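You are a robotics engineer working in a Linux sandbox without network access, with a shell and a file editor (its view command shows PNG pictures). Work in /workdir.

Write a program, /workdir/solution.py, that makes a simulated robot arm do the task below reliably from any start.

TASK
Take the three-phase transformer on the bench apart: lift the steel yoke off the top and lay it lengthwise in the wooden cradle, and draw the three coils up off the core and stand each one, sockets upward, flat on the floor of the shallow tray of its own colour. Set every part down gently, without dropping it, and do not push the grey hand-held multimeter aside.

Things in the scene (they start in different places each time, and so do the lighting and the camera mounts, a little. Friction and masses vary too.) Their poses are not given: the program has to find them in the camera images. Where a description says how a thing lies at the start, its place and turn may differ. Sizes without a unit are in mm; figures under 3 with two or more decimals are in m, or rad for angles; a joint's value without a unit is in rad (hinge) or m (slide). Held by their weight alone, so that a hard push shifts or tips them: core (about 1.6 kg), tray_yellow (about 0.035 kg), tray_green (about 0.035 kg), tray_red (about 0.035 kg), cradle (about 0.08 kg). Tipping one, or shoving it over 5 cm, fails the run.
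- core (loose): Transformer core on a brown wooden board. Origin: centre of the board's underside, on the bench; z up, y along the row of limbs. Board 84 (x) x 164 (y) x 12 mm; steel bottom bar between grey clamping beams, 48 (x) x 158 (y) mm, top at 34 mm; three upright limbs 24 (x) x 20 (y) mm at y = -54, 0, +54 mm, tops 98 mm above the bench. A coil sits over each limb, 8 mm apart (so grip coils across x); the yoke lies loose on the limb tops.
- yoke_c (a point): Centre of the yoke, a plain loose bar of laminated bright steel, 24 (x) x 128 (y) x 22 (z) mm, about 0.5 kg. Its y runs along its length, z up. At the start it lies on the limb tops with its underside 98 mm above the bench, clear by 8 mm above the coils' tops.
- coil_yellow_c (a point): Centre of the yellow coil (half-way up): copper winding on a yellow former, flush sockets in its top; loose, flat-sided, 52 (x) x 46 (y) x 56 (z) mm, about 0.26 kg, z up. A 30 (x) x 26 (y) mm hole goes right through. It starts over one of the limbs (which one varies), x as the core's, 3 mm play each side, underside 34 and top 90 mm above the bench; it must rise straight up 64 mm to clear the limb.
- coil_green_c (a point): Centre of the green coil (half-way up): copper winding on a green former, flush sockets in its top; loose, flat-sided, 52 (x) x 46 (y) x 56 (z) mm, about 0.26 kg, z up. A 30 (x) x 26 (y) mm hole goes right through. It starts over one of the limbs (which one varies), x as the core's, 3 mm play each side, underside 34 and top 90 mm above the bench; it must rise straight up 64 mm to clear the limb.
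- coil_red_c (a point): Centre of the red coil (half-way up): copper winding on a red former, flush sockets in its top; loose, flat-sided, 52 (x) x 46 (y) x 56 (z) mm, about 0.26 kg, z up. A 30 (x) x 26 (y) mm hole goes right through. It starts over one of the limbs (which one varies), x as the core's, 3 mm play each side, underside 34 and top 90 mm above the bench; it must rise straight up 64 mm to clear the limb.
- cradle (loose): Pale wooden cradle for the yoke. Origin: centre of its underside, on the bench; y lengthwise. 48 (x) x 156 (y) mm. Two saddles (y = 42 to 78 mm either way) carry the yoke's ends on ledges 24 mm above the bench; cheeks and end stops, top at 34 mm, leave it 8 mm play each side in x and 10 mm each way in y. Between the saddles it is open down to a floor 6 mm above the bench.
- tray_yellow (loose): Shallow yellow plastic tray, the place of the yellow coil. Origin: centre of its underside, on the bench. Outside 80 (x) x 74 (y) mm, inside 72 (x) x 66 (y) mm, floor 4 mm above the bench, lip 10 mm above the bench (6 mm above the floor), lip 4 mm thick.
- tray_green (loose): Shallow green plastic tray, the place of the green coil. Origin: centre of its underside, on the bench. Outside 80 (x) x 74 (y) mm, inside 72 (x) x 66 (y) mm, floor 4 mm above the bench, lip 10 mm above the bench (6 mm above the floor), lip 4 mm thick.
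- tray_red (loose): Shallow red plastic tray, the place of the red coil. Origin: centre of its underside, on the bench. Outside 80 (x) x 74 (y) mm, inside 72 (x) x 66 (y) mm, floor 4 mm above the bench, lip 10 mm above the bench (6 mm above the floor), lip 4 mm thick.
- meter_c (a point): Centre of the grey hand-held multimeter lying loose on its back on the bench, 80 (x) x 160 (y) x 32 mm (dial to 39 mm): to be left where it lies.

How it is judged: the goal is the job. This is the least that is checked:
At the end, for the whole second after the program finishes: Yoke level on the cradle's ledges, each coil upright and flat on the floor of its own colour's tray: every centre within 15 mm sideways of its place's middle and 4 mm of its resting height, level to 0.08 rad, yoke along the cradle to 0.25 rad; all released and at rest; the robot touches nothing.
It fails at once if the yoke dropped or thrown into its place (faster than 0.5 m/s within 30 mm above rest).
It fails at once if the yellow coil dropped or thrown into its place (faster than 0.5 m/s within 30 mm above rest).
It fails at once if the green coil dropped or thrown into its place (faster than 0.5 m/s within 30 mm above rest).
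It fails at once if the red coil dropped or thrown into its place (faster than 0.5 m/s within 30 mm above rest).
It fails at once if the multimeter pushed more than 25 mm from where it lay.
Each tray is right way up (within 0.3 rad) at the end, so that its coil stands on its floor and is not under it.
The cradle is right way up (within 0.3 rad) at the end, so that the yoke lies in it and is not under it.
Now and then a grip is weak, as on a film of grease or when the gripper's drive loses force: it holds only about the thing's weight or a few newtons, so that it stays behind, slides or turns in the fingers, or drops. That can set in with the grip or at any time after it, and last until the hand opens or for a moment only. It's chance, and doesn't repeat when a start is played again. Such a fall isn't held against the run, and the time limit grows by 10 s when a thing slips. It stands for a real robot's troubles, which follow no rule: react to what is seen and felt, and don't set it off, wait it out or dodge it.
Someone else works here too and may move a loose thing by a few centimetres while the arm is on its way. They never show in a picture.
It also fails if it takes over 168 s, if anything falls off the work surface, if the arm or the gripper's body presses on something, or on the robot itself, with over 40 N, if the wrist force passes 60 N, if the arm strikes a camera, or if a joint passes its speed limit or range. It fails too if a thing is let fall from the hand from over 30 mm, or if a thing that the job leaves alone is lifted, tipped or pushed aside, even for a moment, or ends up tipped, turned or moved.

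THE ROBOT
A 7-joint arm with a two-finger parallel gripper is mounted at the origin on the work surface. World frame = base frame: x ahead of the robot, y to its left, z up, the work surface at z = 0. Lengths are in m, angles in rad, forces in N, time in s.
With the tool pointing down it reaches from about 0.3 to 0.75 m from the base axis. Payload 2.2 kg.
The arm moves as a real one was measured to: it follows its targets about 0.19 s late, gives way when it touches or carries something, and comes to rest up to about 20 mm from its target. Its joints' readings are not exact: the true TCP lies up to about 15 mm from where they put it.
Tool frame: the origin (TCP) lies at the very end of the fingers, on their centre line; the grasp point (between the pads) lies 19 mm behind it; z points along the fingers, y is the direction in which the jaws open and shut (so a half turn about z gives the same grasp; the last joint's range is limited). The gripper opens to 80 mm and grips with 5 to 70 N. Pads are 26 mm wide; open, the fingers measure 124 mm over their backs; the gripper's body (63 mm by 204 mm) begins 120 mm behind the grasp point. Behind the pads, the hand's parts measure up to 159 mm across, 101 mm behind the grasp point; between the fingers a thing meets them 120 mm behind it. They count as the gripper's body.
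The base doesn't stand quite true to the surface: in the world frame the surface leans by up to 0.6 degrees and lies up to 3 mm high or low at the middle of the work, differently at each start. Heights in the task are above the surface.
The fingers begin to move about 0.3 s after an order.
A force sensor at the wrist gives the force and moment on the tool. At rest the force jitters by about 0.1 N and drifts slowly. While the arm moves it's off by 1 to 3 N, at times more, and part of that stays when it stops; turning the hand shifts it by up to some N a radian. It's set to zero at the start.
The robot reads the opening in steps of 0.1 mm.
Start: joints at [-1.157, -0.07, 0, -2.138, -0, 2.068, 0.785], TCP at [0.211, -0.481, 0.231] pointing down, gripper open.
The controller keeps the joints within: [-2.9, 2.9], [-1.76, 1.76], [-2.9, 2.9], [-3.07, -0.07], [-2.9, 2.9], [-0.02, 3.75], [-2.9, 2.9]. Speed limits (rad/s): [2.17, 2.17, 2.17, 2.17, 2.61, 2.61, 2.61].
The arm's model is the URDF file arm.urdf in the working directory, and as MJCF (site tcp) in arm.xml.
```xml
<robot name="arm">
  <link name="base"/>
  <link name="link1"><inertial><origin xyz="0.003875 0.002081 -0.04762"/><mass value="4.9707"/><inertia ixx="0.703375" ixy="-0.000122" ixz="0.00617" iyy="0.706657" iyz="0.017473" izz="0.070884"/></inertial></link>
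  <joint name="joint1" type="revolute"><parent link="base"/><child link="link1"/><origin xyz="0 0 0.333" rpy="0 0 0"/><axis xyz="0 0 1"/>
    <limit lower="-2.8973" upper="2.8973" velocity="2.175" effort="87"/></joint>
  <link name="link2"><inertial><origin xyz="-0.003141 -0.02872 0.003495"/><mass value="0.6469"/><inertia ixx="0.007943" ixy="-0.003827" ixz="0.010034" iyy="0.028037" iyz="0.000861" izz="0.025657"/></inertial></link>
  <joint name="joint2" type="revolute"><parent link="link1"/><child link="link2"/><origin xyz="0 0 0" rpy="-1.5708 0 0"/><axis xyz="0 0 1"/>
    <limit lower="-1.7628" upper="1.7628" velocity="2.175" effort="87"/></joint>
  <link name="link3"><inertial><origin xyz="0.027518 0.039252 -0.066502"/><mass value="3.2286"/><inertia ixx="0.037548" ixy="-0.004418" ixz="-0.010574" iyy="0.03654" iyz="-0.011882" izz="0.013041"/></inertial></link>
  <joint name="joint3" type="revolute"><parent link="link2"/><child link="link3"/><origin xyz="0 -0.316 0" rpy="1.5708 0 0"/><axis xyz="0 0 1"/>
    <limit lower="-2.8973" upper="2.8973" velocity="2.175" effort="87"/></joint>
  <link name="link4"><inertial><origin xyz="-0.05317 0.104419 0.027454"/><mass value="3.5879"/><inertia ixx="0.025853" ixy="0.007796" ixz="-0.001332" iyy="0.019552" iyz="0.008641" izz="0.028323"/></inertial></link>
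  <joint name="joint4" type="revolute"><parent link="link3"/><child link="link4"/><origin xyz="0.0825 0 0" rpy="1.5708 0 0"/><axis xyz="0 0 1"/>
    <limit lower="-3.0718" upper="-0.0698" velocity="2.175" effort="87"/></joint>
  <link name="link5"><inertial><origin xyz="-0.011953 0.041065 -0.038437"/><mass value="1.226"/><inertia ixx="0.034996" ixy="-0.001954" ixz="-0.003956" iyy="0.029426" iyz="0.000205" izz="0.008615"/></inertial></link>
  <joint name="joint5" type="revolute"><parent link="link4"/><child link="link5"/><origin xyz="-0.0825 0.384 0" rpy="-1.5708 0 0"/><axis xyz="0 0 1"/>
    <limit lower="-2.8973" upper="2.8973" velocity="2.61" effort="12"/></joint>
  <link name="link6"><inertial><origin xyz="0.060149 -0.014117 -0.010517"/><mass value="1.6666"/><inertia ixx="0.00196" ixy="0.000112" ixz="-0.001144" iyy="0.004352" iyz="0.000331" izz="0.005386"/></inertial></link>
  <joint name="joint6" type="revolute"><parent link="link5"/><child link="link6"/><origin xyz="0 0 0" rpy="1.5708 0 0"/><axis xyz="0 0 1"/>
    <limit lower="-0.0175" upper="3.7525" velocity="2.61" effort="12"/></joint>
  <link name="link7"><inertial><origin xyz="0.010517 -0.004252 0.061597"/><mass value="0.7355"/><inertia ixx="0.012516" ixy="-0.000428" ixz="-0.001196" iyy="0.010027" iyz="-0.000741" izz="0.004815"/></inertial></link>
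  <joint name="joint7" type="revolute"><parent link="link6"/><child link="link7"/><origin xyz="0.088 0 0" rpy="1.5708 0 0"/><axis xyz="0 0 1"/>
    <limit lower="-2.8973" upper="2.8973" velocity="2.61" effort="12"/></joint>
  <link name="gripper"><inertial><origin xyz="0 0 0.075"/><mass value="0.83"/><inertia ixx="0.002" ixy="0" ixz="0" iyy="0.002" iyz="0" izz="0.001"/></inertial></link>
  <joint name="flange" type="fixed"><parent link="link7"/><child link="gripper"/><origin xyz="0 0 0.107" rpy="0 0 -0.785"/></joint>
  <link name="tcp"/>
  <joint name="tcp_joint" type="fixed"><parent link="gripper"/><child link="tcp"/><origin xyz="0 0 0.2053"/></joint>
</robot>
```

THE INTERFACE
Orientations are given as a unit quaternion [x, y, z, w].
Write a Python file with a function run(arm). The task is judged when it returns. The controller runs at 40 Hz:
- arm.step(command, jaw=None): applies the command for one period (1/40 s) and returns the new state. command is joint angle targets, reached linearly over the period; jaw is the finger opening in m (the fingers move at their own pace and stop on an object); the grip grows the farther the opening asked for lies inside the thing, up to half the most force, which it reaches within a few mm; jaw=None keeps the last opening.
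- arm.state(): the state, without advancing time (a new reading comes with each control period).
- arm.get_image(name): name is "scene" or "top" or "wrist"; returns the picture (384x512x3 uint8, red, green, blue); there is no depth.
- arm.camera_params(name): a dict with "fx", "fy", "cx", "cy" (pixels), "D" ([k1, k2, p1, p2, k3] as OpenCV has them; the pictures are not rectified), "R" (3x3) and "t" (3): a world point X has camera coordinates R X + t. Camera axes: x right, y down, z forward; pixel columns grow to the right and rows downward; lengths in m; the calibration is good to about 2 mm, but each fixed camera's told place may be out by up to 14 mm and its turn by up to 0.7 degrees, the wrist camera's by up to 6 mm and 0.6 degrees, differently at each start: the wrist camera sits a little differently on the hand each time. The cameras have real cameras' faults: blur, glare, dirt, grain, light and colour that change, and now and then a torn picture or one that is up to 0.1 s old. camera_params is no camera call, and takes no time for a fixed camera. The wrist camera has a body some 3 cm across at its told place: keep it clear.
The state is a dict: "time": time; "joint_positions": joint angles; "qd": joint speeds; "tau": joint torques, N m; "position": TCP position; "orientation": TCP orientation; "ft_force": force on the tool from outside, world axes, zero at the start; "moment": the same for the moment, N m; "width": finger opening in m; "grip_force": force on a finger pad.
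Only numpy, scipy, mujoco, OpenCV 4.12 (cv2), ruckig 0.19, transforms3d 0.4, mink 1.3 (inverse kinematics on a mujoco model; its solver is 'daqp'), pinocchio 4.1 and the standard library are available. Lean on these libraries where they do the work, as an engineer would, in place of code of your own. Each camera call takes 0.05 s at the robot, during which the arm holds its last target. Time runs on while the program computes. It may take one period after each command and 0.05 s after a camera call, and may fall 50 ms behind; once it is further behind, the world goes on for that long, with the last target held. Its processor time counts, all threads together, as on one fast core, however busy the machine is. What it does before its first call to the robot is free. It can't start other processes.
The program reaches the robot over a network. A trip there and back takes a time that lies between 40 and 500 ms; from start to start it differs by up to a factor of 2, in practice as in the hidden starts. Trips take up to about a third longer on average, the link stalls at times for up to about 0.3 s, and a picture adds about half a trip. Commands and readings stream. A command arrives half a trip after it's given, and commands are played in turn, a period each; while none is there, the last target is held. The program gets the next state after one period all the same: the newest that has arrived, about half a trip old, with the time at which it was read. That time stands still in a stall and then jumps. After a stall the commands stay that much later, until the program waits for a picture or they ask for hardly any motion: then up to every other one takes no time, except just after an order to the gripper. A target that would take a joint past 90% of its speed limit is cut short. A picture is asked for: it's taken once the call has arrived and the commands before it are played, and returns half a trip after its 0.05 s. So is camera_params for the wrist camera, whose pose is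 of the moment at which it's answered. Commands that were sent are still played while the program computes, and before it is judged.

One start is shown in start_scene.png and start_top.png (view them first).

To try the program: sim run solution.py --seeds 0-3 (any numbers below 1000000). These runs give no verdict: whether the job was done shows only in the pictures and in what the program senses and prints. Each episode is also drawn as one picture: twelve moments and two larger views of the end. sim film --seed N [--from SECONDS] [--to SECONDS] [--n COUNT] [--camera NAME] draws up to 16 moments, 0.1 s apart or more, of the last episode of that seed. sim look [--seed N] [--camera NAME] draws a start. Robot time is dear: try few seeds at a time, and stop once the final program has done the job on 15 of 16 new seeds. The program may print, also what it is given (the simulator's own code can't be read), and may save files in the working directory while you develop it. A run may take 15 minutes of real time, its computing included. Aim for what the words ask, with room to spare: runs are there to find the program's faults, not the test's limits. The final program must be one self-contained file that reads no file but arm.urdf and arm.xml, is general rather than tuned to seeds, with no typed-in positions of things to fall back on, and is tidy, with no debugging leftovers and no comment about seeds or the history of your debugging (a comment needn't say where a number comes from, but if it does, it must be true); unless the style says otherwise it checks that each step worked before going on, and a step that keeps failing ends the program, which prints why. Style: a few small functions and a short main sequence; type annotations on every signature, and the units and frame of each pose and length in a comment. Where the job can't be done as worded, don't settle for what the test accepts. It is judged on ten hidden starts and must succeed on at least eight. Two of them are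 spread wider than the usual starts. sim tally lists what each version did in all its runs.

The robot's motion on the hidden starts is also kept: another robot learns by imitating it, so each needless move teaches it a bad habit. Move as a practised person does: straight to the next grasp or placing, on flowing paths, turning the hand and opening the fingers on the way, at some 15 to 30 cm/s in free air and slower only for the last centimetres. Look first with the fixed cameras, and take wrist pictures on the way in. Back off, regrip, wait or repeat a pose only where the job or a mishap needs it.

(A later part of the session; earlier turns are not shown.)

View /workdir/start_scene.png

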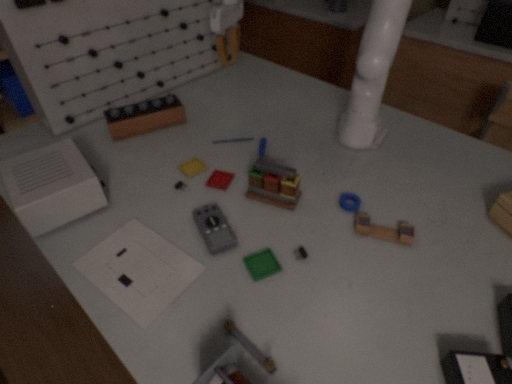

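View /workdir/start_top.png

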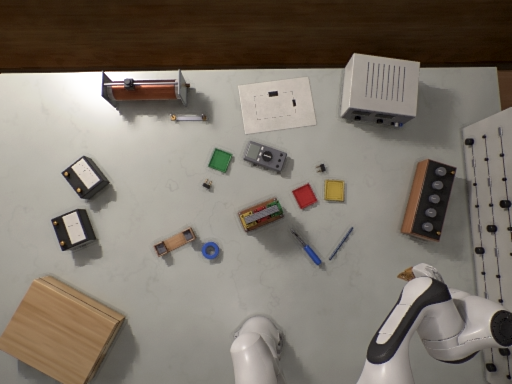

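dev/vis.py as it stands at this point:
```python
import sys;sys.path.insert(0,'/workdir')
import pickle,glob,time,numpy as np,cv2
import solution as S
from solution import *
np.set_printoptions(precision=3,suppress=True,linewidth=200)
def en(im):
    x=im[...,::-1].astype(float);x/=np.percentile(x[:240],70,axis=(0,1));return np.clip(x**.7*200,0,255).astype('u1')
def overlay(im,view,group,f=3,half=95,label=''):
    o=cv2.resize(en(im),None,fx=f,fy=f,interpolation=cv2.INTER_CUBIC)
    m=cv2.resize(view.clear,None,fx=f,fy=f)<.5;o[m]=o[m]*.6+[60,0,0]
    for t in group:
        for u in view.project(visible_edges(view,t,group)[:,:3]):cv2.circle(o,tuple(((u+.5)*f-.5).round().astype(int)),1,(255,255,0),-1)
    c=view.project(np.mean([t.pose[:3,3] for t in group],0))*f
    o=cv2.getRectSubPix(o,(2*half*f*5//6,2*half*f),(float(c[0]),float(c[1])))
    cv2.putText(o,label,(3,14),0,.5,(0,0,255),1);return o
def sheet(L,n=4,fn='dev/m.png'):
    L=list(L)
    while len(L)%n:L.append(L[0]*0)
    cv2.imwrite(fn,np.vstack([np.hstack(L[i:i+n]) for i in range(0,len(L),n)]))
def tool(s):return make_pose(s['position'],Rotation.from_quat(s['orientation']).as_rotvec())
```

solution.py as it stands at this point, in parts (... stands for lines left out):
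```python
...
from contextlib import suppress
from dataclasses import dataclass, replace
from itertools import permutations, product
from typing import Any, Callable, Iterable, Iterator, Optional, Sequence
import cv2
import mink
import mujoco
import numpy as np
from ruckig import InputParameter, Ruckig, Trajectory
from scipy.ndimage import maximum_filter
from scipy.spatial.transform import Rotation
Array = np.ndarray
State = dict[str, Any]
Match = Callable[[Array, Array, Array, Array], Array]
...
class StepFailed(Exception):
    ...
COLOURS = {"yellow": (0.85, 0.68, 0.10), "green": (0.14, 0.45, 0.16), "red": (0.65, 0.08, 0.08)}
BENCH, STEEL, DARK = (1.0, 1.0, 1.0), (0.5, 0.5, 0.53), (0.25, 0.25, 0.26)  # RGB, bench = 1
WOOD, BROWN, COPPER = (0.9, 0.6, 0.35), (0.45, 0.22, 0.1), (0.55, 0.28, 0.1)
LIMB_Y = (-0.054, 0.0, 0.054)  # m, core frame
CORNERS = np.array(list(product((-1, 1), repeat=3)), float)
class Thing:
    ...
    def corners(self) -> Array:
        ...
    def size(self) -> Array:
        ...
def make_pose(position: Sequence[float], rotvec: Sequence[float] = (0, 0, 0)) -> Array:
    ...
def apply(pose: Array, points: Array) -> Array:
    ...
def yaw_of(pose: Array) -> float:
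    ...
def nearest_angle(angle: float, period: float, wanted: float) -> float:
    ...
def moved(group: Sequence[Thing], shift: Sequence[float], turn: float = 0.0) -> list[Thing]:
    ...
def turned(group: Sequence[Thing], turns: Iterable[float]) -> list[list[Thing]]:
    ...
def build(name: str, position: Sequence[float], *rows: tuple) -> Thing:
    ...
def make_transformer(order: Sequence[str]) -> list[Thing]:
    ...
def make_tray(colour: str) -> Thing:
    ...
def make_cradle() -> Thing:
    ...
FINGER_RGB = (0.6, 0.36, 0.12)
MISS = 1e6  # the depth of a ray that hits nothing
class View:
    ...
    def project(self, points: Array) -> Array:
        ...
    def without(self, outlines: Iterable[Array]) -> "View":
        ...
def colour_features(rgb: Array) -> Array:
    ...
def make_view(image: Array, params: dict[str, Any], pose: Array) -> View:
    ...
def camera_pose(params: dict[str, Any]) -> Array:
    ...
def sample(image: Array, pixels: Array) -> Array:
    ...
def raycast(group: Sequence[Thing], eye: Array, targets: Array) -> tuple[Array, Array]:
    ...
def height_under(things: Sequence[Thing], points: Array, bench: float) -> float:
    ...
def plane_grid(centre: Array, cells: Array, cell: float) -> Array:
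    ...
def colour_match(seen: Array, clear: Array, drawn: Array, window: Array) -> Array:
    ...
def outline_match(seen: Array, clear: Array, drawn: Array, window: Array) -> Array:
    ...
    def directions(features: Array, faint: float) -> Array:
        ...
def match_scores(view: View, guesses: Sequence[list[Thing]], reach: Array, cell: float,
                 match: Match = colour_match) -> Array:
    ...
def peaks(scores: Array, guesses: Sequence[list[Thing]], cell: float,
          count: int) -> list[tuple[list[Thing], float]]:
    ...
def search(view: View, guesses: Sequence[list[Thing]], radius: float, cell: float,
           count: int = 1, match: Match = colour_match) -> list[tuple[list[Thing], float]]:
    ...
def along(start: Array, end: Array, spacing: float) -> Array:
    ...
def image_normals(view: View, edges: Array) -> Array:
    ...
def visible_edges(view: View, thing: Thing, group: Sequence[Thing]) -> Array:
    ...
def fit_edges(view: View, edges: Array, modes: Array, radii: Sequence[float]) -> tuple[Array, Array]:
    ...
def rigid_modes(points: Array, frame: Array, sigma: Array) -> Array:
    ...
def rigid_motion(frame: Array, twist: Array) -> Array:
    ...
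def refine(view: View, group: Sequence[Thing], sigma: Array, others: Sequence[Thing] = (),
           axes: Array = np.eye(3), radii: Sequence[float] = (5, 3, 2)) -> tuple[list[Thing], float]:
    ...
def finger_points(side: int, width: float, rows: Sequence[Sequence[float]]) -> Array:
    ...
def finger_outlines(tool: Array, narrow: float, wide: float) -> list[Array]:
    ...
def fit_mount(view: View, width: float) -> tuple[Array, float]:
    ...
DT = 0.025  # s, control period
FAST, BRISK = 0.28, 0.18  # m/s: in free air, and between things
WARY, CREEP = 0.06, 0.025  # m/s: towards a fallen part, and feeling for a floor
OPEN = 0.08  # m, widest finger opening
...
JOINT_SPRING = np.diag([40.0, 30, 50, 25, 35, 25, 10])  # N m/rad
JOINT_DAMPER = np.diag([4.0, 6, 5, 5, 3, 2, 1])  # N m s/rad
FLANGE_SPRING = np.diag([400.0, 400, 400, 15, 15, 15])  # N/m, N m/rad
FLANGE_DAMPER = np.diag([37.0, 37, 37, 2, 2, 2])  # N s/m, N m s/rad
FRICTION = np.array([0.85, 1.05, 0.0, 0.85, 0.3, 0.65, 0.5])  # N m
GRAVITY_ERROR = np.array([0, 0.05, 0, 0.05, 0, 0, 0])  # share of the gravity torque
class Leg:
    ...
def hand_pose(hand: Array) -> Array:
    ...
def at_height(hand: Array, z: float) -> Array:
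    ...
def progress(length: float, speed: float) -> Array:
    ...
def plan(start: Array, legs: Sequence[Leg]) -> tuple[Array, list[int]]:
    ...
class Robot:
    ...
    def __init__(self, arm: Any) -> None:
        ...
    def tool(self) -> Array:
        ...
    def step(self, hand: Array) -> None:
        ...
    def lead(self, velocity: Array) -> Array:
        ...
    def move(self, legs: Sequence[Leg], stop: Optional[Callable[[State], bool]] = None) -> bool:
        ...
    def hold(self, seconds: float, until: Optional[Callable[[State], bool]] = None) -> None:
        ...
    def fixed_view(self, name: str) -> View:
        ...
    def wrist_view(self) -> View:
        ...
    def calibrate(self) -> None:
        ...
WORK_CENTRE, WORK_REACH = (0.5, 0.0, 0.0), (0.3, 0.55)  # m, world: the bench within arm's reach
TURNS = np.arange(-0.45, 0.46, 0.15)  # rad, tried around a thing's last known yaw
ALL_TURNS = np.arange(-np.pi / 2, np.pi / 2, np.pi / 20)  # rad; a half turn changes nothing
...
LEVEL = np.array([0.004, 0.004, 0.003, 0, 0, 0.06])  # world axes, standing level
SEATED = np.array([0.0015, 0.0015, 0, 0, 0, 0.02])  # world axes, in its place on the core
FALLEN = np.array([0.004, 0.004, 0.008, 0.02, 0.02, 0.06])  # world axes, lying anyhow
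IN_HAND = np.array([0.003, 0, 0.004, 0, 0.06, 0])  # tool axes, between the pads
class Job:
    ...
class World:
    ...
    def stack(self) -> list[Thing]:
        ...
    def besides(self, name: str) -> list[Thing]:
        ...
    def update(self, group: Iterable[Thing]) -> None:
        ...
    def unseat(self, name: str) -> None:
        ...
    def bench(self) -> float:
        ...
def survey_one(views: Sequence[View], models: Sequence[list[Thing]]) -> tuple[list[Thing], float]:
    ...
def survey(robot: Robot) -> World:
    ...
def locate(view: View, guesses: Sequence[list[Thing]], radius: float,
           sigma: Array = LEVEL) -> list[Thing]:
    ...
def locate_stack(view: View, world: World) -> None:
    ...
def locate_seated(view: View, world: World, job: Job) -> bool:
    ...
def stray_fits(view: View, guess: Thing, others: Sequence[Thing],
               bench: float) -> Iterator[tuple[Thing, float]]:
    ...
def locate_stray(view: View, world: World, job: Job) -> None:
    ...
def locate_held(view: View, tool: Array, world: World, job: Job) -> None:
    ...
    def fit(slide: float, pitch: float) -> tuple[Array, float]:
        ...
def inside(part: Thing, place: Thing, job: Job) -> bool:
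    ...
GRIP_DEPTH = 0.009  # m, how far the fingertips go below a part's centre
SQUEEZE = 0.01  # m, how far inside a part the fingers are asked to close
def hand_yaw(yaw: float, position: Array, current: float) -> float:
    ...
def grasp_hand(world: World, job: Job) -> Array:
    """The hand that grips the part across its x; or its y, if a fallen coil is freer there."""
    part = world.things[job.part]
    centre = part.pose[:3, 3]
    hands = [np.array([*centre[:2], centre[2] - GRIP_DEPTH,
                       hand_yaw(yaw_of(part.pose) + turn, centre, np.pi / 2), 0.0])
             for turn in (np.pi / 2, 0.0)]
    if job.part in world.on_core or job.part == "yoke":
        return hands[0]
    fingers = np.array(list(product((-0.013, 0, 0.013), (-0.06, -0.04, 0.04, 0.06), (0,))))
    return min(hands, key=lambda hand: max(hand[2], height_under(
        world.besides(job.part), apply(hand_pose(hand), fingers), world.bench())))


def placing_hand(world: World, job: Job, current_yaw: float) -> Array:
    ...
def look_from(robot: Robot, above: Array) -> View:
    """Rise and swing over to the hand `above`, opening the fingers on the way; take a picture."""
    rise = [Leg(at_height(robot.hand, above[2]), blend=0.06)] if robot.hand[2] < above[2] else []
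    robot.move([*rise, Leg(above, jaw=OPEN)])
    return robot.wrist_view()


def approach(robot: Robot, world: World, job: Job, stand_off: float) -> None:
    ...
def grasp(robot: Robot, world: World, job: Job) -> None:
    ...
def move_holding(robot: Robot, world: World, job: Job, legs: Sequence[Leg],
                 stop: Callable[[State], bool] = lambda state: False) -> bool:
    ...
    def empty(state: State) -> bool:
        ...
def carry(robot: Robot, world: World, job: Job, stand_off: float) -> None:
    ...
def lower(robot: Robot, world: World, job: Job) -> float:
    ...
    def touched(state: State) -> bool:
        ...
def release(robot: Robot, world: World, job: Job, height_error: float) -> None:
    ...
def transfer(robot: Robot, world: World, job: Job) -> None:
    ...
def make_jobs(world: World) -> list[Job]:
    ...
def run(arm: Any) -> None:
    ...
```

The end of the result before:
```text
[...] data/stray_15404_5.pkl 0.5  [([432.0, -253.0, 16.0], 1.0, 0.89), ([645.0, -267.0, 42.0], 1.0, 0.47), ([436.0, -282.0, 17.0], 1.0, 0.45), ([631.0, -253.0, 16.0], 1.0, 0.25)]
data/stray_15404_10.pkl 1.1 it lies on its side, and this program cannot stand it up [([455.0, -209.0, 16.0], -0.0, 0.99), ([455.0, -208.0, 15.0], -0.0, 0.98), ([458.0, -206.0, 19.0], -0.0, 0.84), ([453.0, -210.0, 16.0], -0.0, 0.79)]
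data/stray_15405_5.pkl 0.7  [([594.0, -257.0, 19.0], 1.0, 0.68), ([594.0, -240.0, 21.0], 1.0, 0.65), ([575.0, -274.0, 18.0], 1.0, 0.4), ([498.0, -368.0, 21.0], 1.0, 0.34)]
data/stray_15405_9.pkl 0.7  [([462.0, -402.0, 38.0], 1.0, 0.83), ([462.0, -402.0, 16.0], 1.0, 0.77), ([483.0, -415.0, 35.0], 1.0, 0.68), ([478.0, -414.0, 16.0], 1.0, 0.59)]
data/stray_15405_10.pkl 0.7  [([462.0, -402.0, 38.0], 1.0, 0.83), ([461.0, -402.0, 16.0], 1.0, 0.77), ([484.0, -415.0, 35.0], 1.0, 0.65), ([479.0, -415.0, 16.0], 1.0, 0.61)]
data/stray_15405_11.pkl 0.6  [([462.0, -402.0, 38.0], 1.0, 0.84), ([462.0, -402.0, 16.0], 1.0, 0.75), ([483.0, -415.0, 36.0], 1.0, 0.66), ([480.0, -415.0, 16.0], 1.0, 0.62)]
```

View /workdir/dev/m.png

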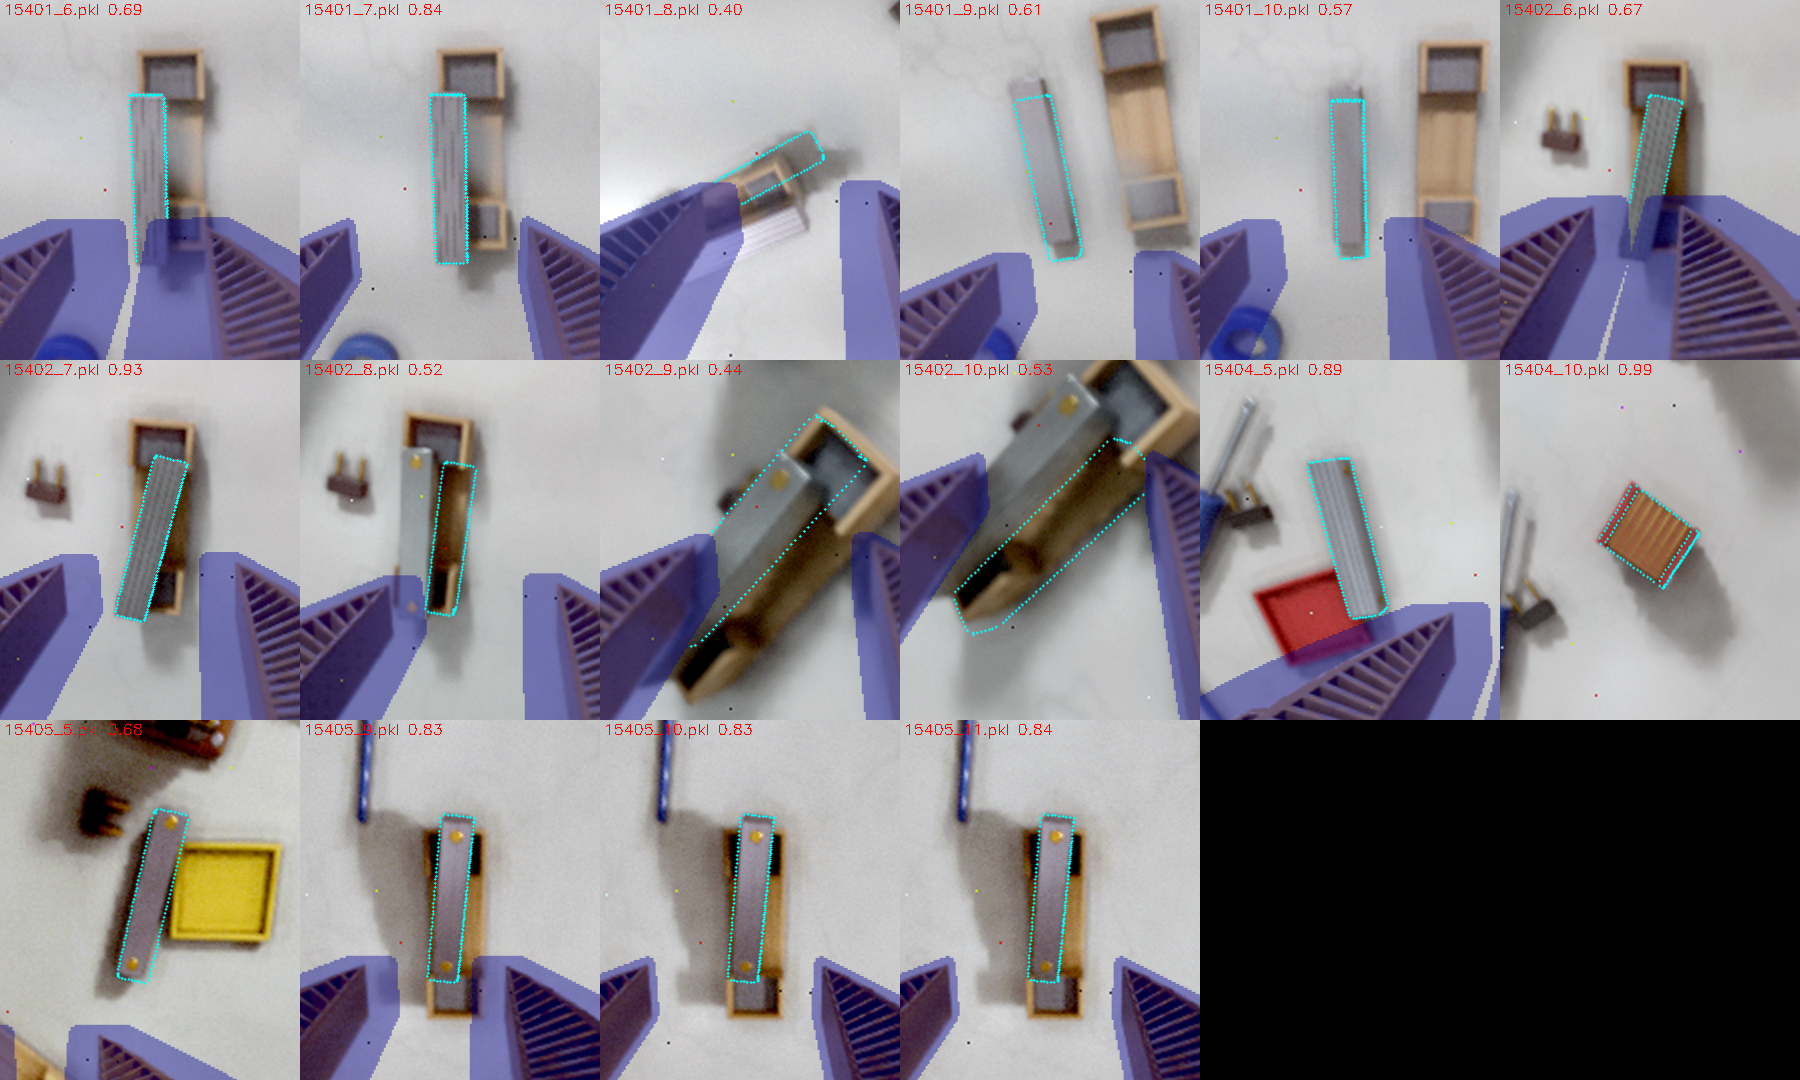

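```bash
cd /workdir; python - <<'E'
s=open('solution.py').read()
def rep(a,b):
    global s
    assert a in s,a
    s=s.replace(a,b)
rep("""    hands = [np.array([*centre[:2], centre[2] - GRIP_DEPTH,
""","""    hands = [np.array([*centre[:2], max(centre[2] - GRIP_DEPTH, world.bench() + 0.003),
""")
rep("""Leg(above, jaw=OPEN)])
""","""Leg(above, jaw=OPEN)])
    robot.hold(0.6, lambda state: state["width"] > OPEN - 0.015)
""")
open('solution.py','w').write(s)
E
cat > dev/t5.py <<'E'
from vis import *
np.set_printoptions(precision=1)
for f in sorted(glob.glob('data/r081*.pkl'))[:6]:
    steps,ims,fits,mount,lens=pickle.load(open(f,'rb'))
    for k,(i,pose,K,cl,g,q,pr) in enumerate(fits):
        st=ims[i][2]
        if st['grip_force']>20 and len(g)==1 and ('coil' in g[0][0] or g[0][0]=='yoke') and st['position'][2]>.08:
            v=make_view(ims[i][1],lens,pose);v.clear=np.unpackbits(cl).reshape(384,512).astype('f')
            T=tool(st);true=np.linalg.inv(T)@pr[0];place=Thing(*fits[k+2][4][0]);part=Thing(*g[0]);out=[]
            for dx,dz,p in [(0,0,0),(0,.008,0),(0,.018,0),(0,.005,.2),(0,.01,-.3),(.006,0,0)]:
                b=rigid_motion(make_pose(true[:3,3]),np.array([-dx,0,-dz,0,-p,0]))@true
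                job=Job(part.name,place.name,0,0,0,0,0,grip=b);w=World({part.name:part,place.name:place},[]);t=time.time()
                locate_held(v,T,w,job);e=job.grip-true;out.append(f"({e[0,3]*1e3:4.0f},{e[2,3]*1e3:4.0f},{e[0,2]:5.2f})")
                if len(out)==1:out.append(f'{time.time()-t:.2f}s')
            print(f"{part.name:12}",*out)
E
export OMP_NUM_THREADS=1 OPENBLAS_NUM_THREADS=1; python dev/t5.py
```

```text
yoke         (   0,   0, 0.00) 0.01s (  -0,   6, 0.01) (  -0,   7, 0.01) (  -0,  -5, 0.20) (  -0,   5, 0.01) (  -6,   0, 0.00)
green coil   (   0,   0, 0.00) 0.01s (  -1,  -1, 0.05) (  -2,   5, 0.04) (  -1,   0, 0.08) (  -2,   4, 0.04) (  -6,   0, 0.00)
yellow coil  (   0,   0, 0.00) 0.01s (   0,  -8, 0.00) (  -3,   5, 0.04) (  -3,   6, 0.02) (  -2,   4, 0.04) (  -6,   0, 0.00)
red coil     (   0,   0, 0.00) 0.01s (   0,  -8, 0.00) (   0, -18, 0.00) (  -0,   1, 0.07) (  -2,   4, 0.03) (  -2,   5, 0.03)
yoke         (   0,   0, 0.00) 0.01s (   0,  -8, 0.00) (  -2,  -1, 0.01) (   0,  -5, 0.20) (  -2,   1, 0.01) (  -6,   0, 0.00)
red coil     (   0,   0, 0.00) 0.01s (   0,  -8, 0.00) (  -1,   0, 0.05) (  -1,   0, 0.09) (  -1,   2, 0.05) (  -2,   3, 0.03)
yellow coil  (   0,   0, 0.00) 0.01s (   0,  -8, 0.00) (  -2,   3, 0.04) (  -1,  -1, 0.07) (  -2,   2, 0.04) (  -2,   2, 0.03)
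green coil   (   0,   0, 0.00) 0.01s (   0,  -8, 0.00) (   1,  -1, 0.04) (   1,  -1, 0.08) (  -0,   2, 0.04) (  -2,   4,-0.05)
yoke         (   0,   0, 0.00) 0.01s (   0,  -8, 0.00) (  -0,   2,-0.02) (   0,  -5, 0.20) (  -0,   1,-0.02) (  -6,   0, 0.00)
green coil   (   0,   0, 0.00) 0.01s (   0,  -8, 0.00) (   1,  -1, 0.02) (   1,  -1, 0.05) (   0,   1, 0.02) (   0,   1, 0.01)
red coil     (   0,   0, 0.00) 0.01s (   0,  -8, 0.00) (  -1,   3, 0.02) (   0,  -0, 0.07) (  -1,   2, 0.03) (  -1,   2, 0.02)
yellow coil  (   0,   0, 0.00) 0.01s (   0,  -8, 0.00) (  -0,  -2, 0.04) (  -0,  -2, 0.07) (  -1,   1, 0.04) (  -2,   1, 0.03)
yoke         (   0,   0, 0.00) 0.01s (   0,  -8, 0.00) (  -1,  -4,-0.01) (  -1,  -4,-0.08) (  -1,  -1,-0.01) (  -6,   0, 0.00)
red coil     (   0,   0, 0.00) 0.01s (   0,  -8, 0.00) (   0,  -1, 0.03) (   0,  -1, 0.07) (  -0,   1, 0.03) (  -1,   1, 0.02)
green coil   (   0,   0, 0.00) 0.01s (   0,  -8, 0.00) (   1,  -2, 0.03) (   1,  -1, 0.06) (   2,  -3, 0.03) (   1,   0, 0.01)
yellow coil  (   0,   0, 0.00) 0.01s (   0,  -8, 0.00) (  -0,  -3, 0.04) (  -0,  -3, 0.08) (  -1,  -0, 0.03) (  -1,  -0, 0.03)
yoke         (   0,   0, 0.00) 0.01s (   0,  -8, 0.00) (  -2,   4, 0.01) (   0,  -5, 0.20) (   1,  15,-0.28) (  -6,   0, 0.00)
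green coil   (   0,   0, 0.00) 0.01s (   0,  -8, 0.00) (  -2,   3, 0.03) (  -0,  -1, 0.07) (  -1,   2, 0.03) (  -1,   2, 0.02)
red coil     (   0,   0, 0.00) 0.01s (   0,  -8, 0.00) (  -2,   3, 0.02) (  -1,  -1, 0.07) (  -1,   1, 0.03) (  -1,   2, 0.02)
yellow coil  (   0,   0, 0.00) 0.01s (   0,  -8, 0.00) (  -2,   4, 0.04) (  -2,   6, 0.03) (  -1,   3, 0.04) (  -6,   0, 0.00)
yoke         (   0,   0, 0.00) 0.01s (  -0,   5, 0.01) (  -0,   6, 0.01) (   0,  -5, 0.20) (  -0,   4, 0.02) (  -6,   0, 0.00)
red coil     (   0,   0, 0.00) 0.01s (   0,  -0, 0.03) (  -1,   5, 0.03) (  -2,   6, 0.02) (  -1,   4, 0.03) (  -1,   4, 0.02)
green coil   (   0,   0, 0.00) 0.01s (   0,  -8, 0.00) (   1,  -1, 0.05) (   1,  -0, 0.07) (  -0,   3, 0.04) (  -6,   0, 0.00)
yellow coil  (   0,   0, 0.00) 0.01s (   0,  -8, 0.00) (  -1,  -2, 0.04) (  -1,  -1, 0.07) (  -1,   0, 0.04) (  -2,   1, 0.03)
```

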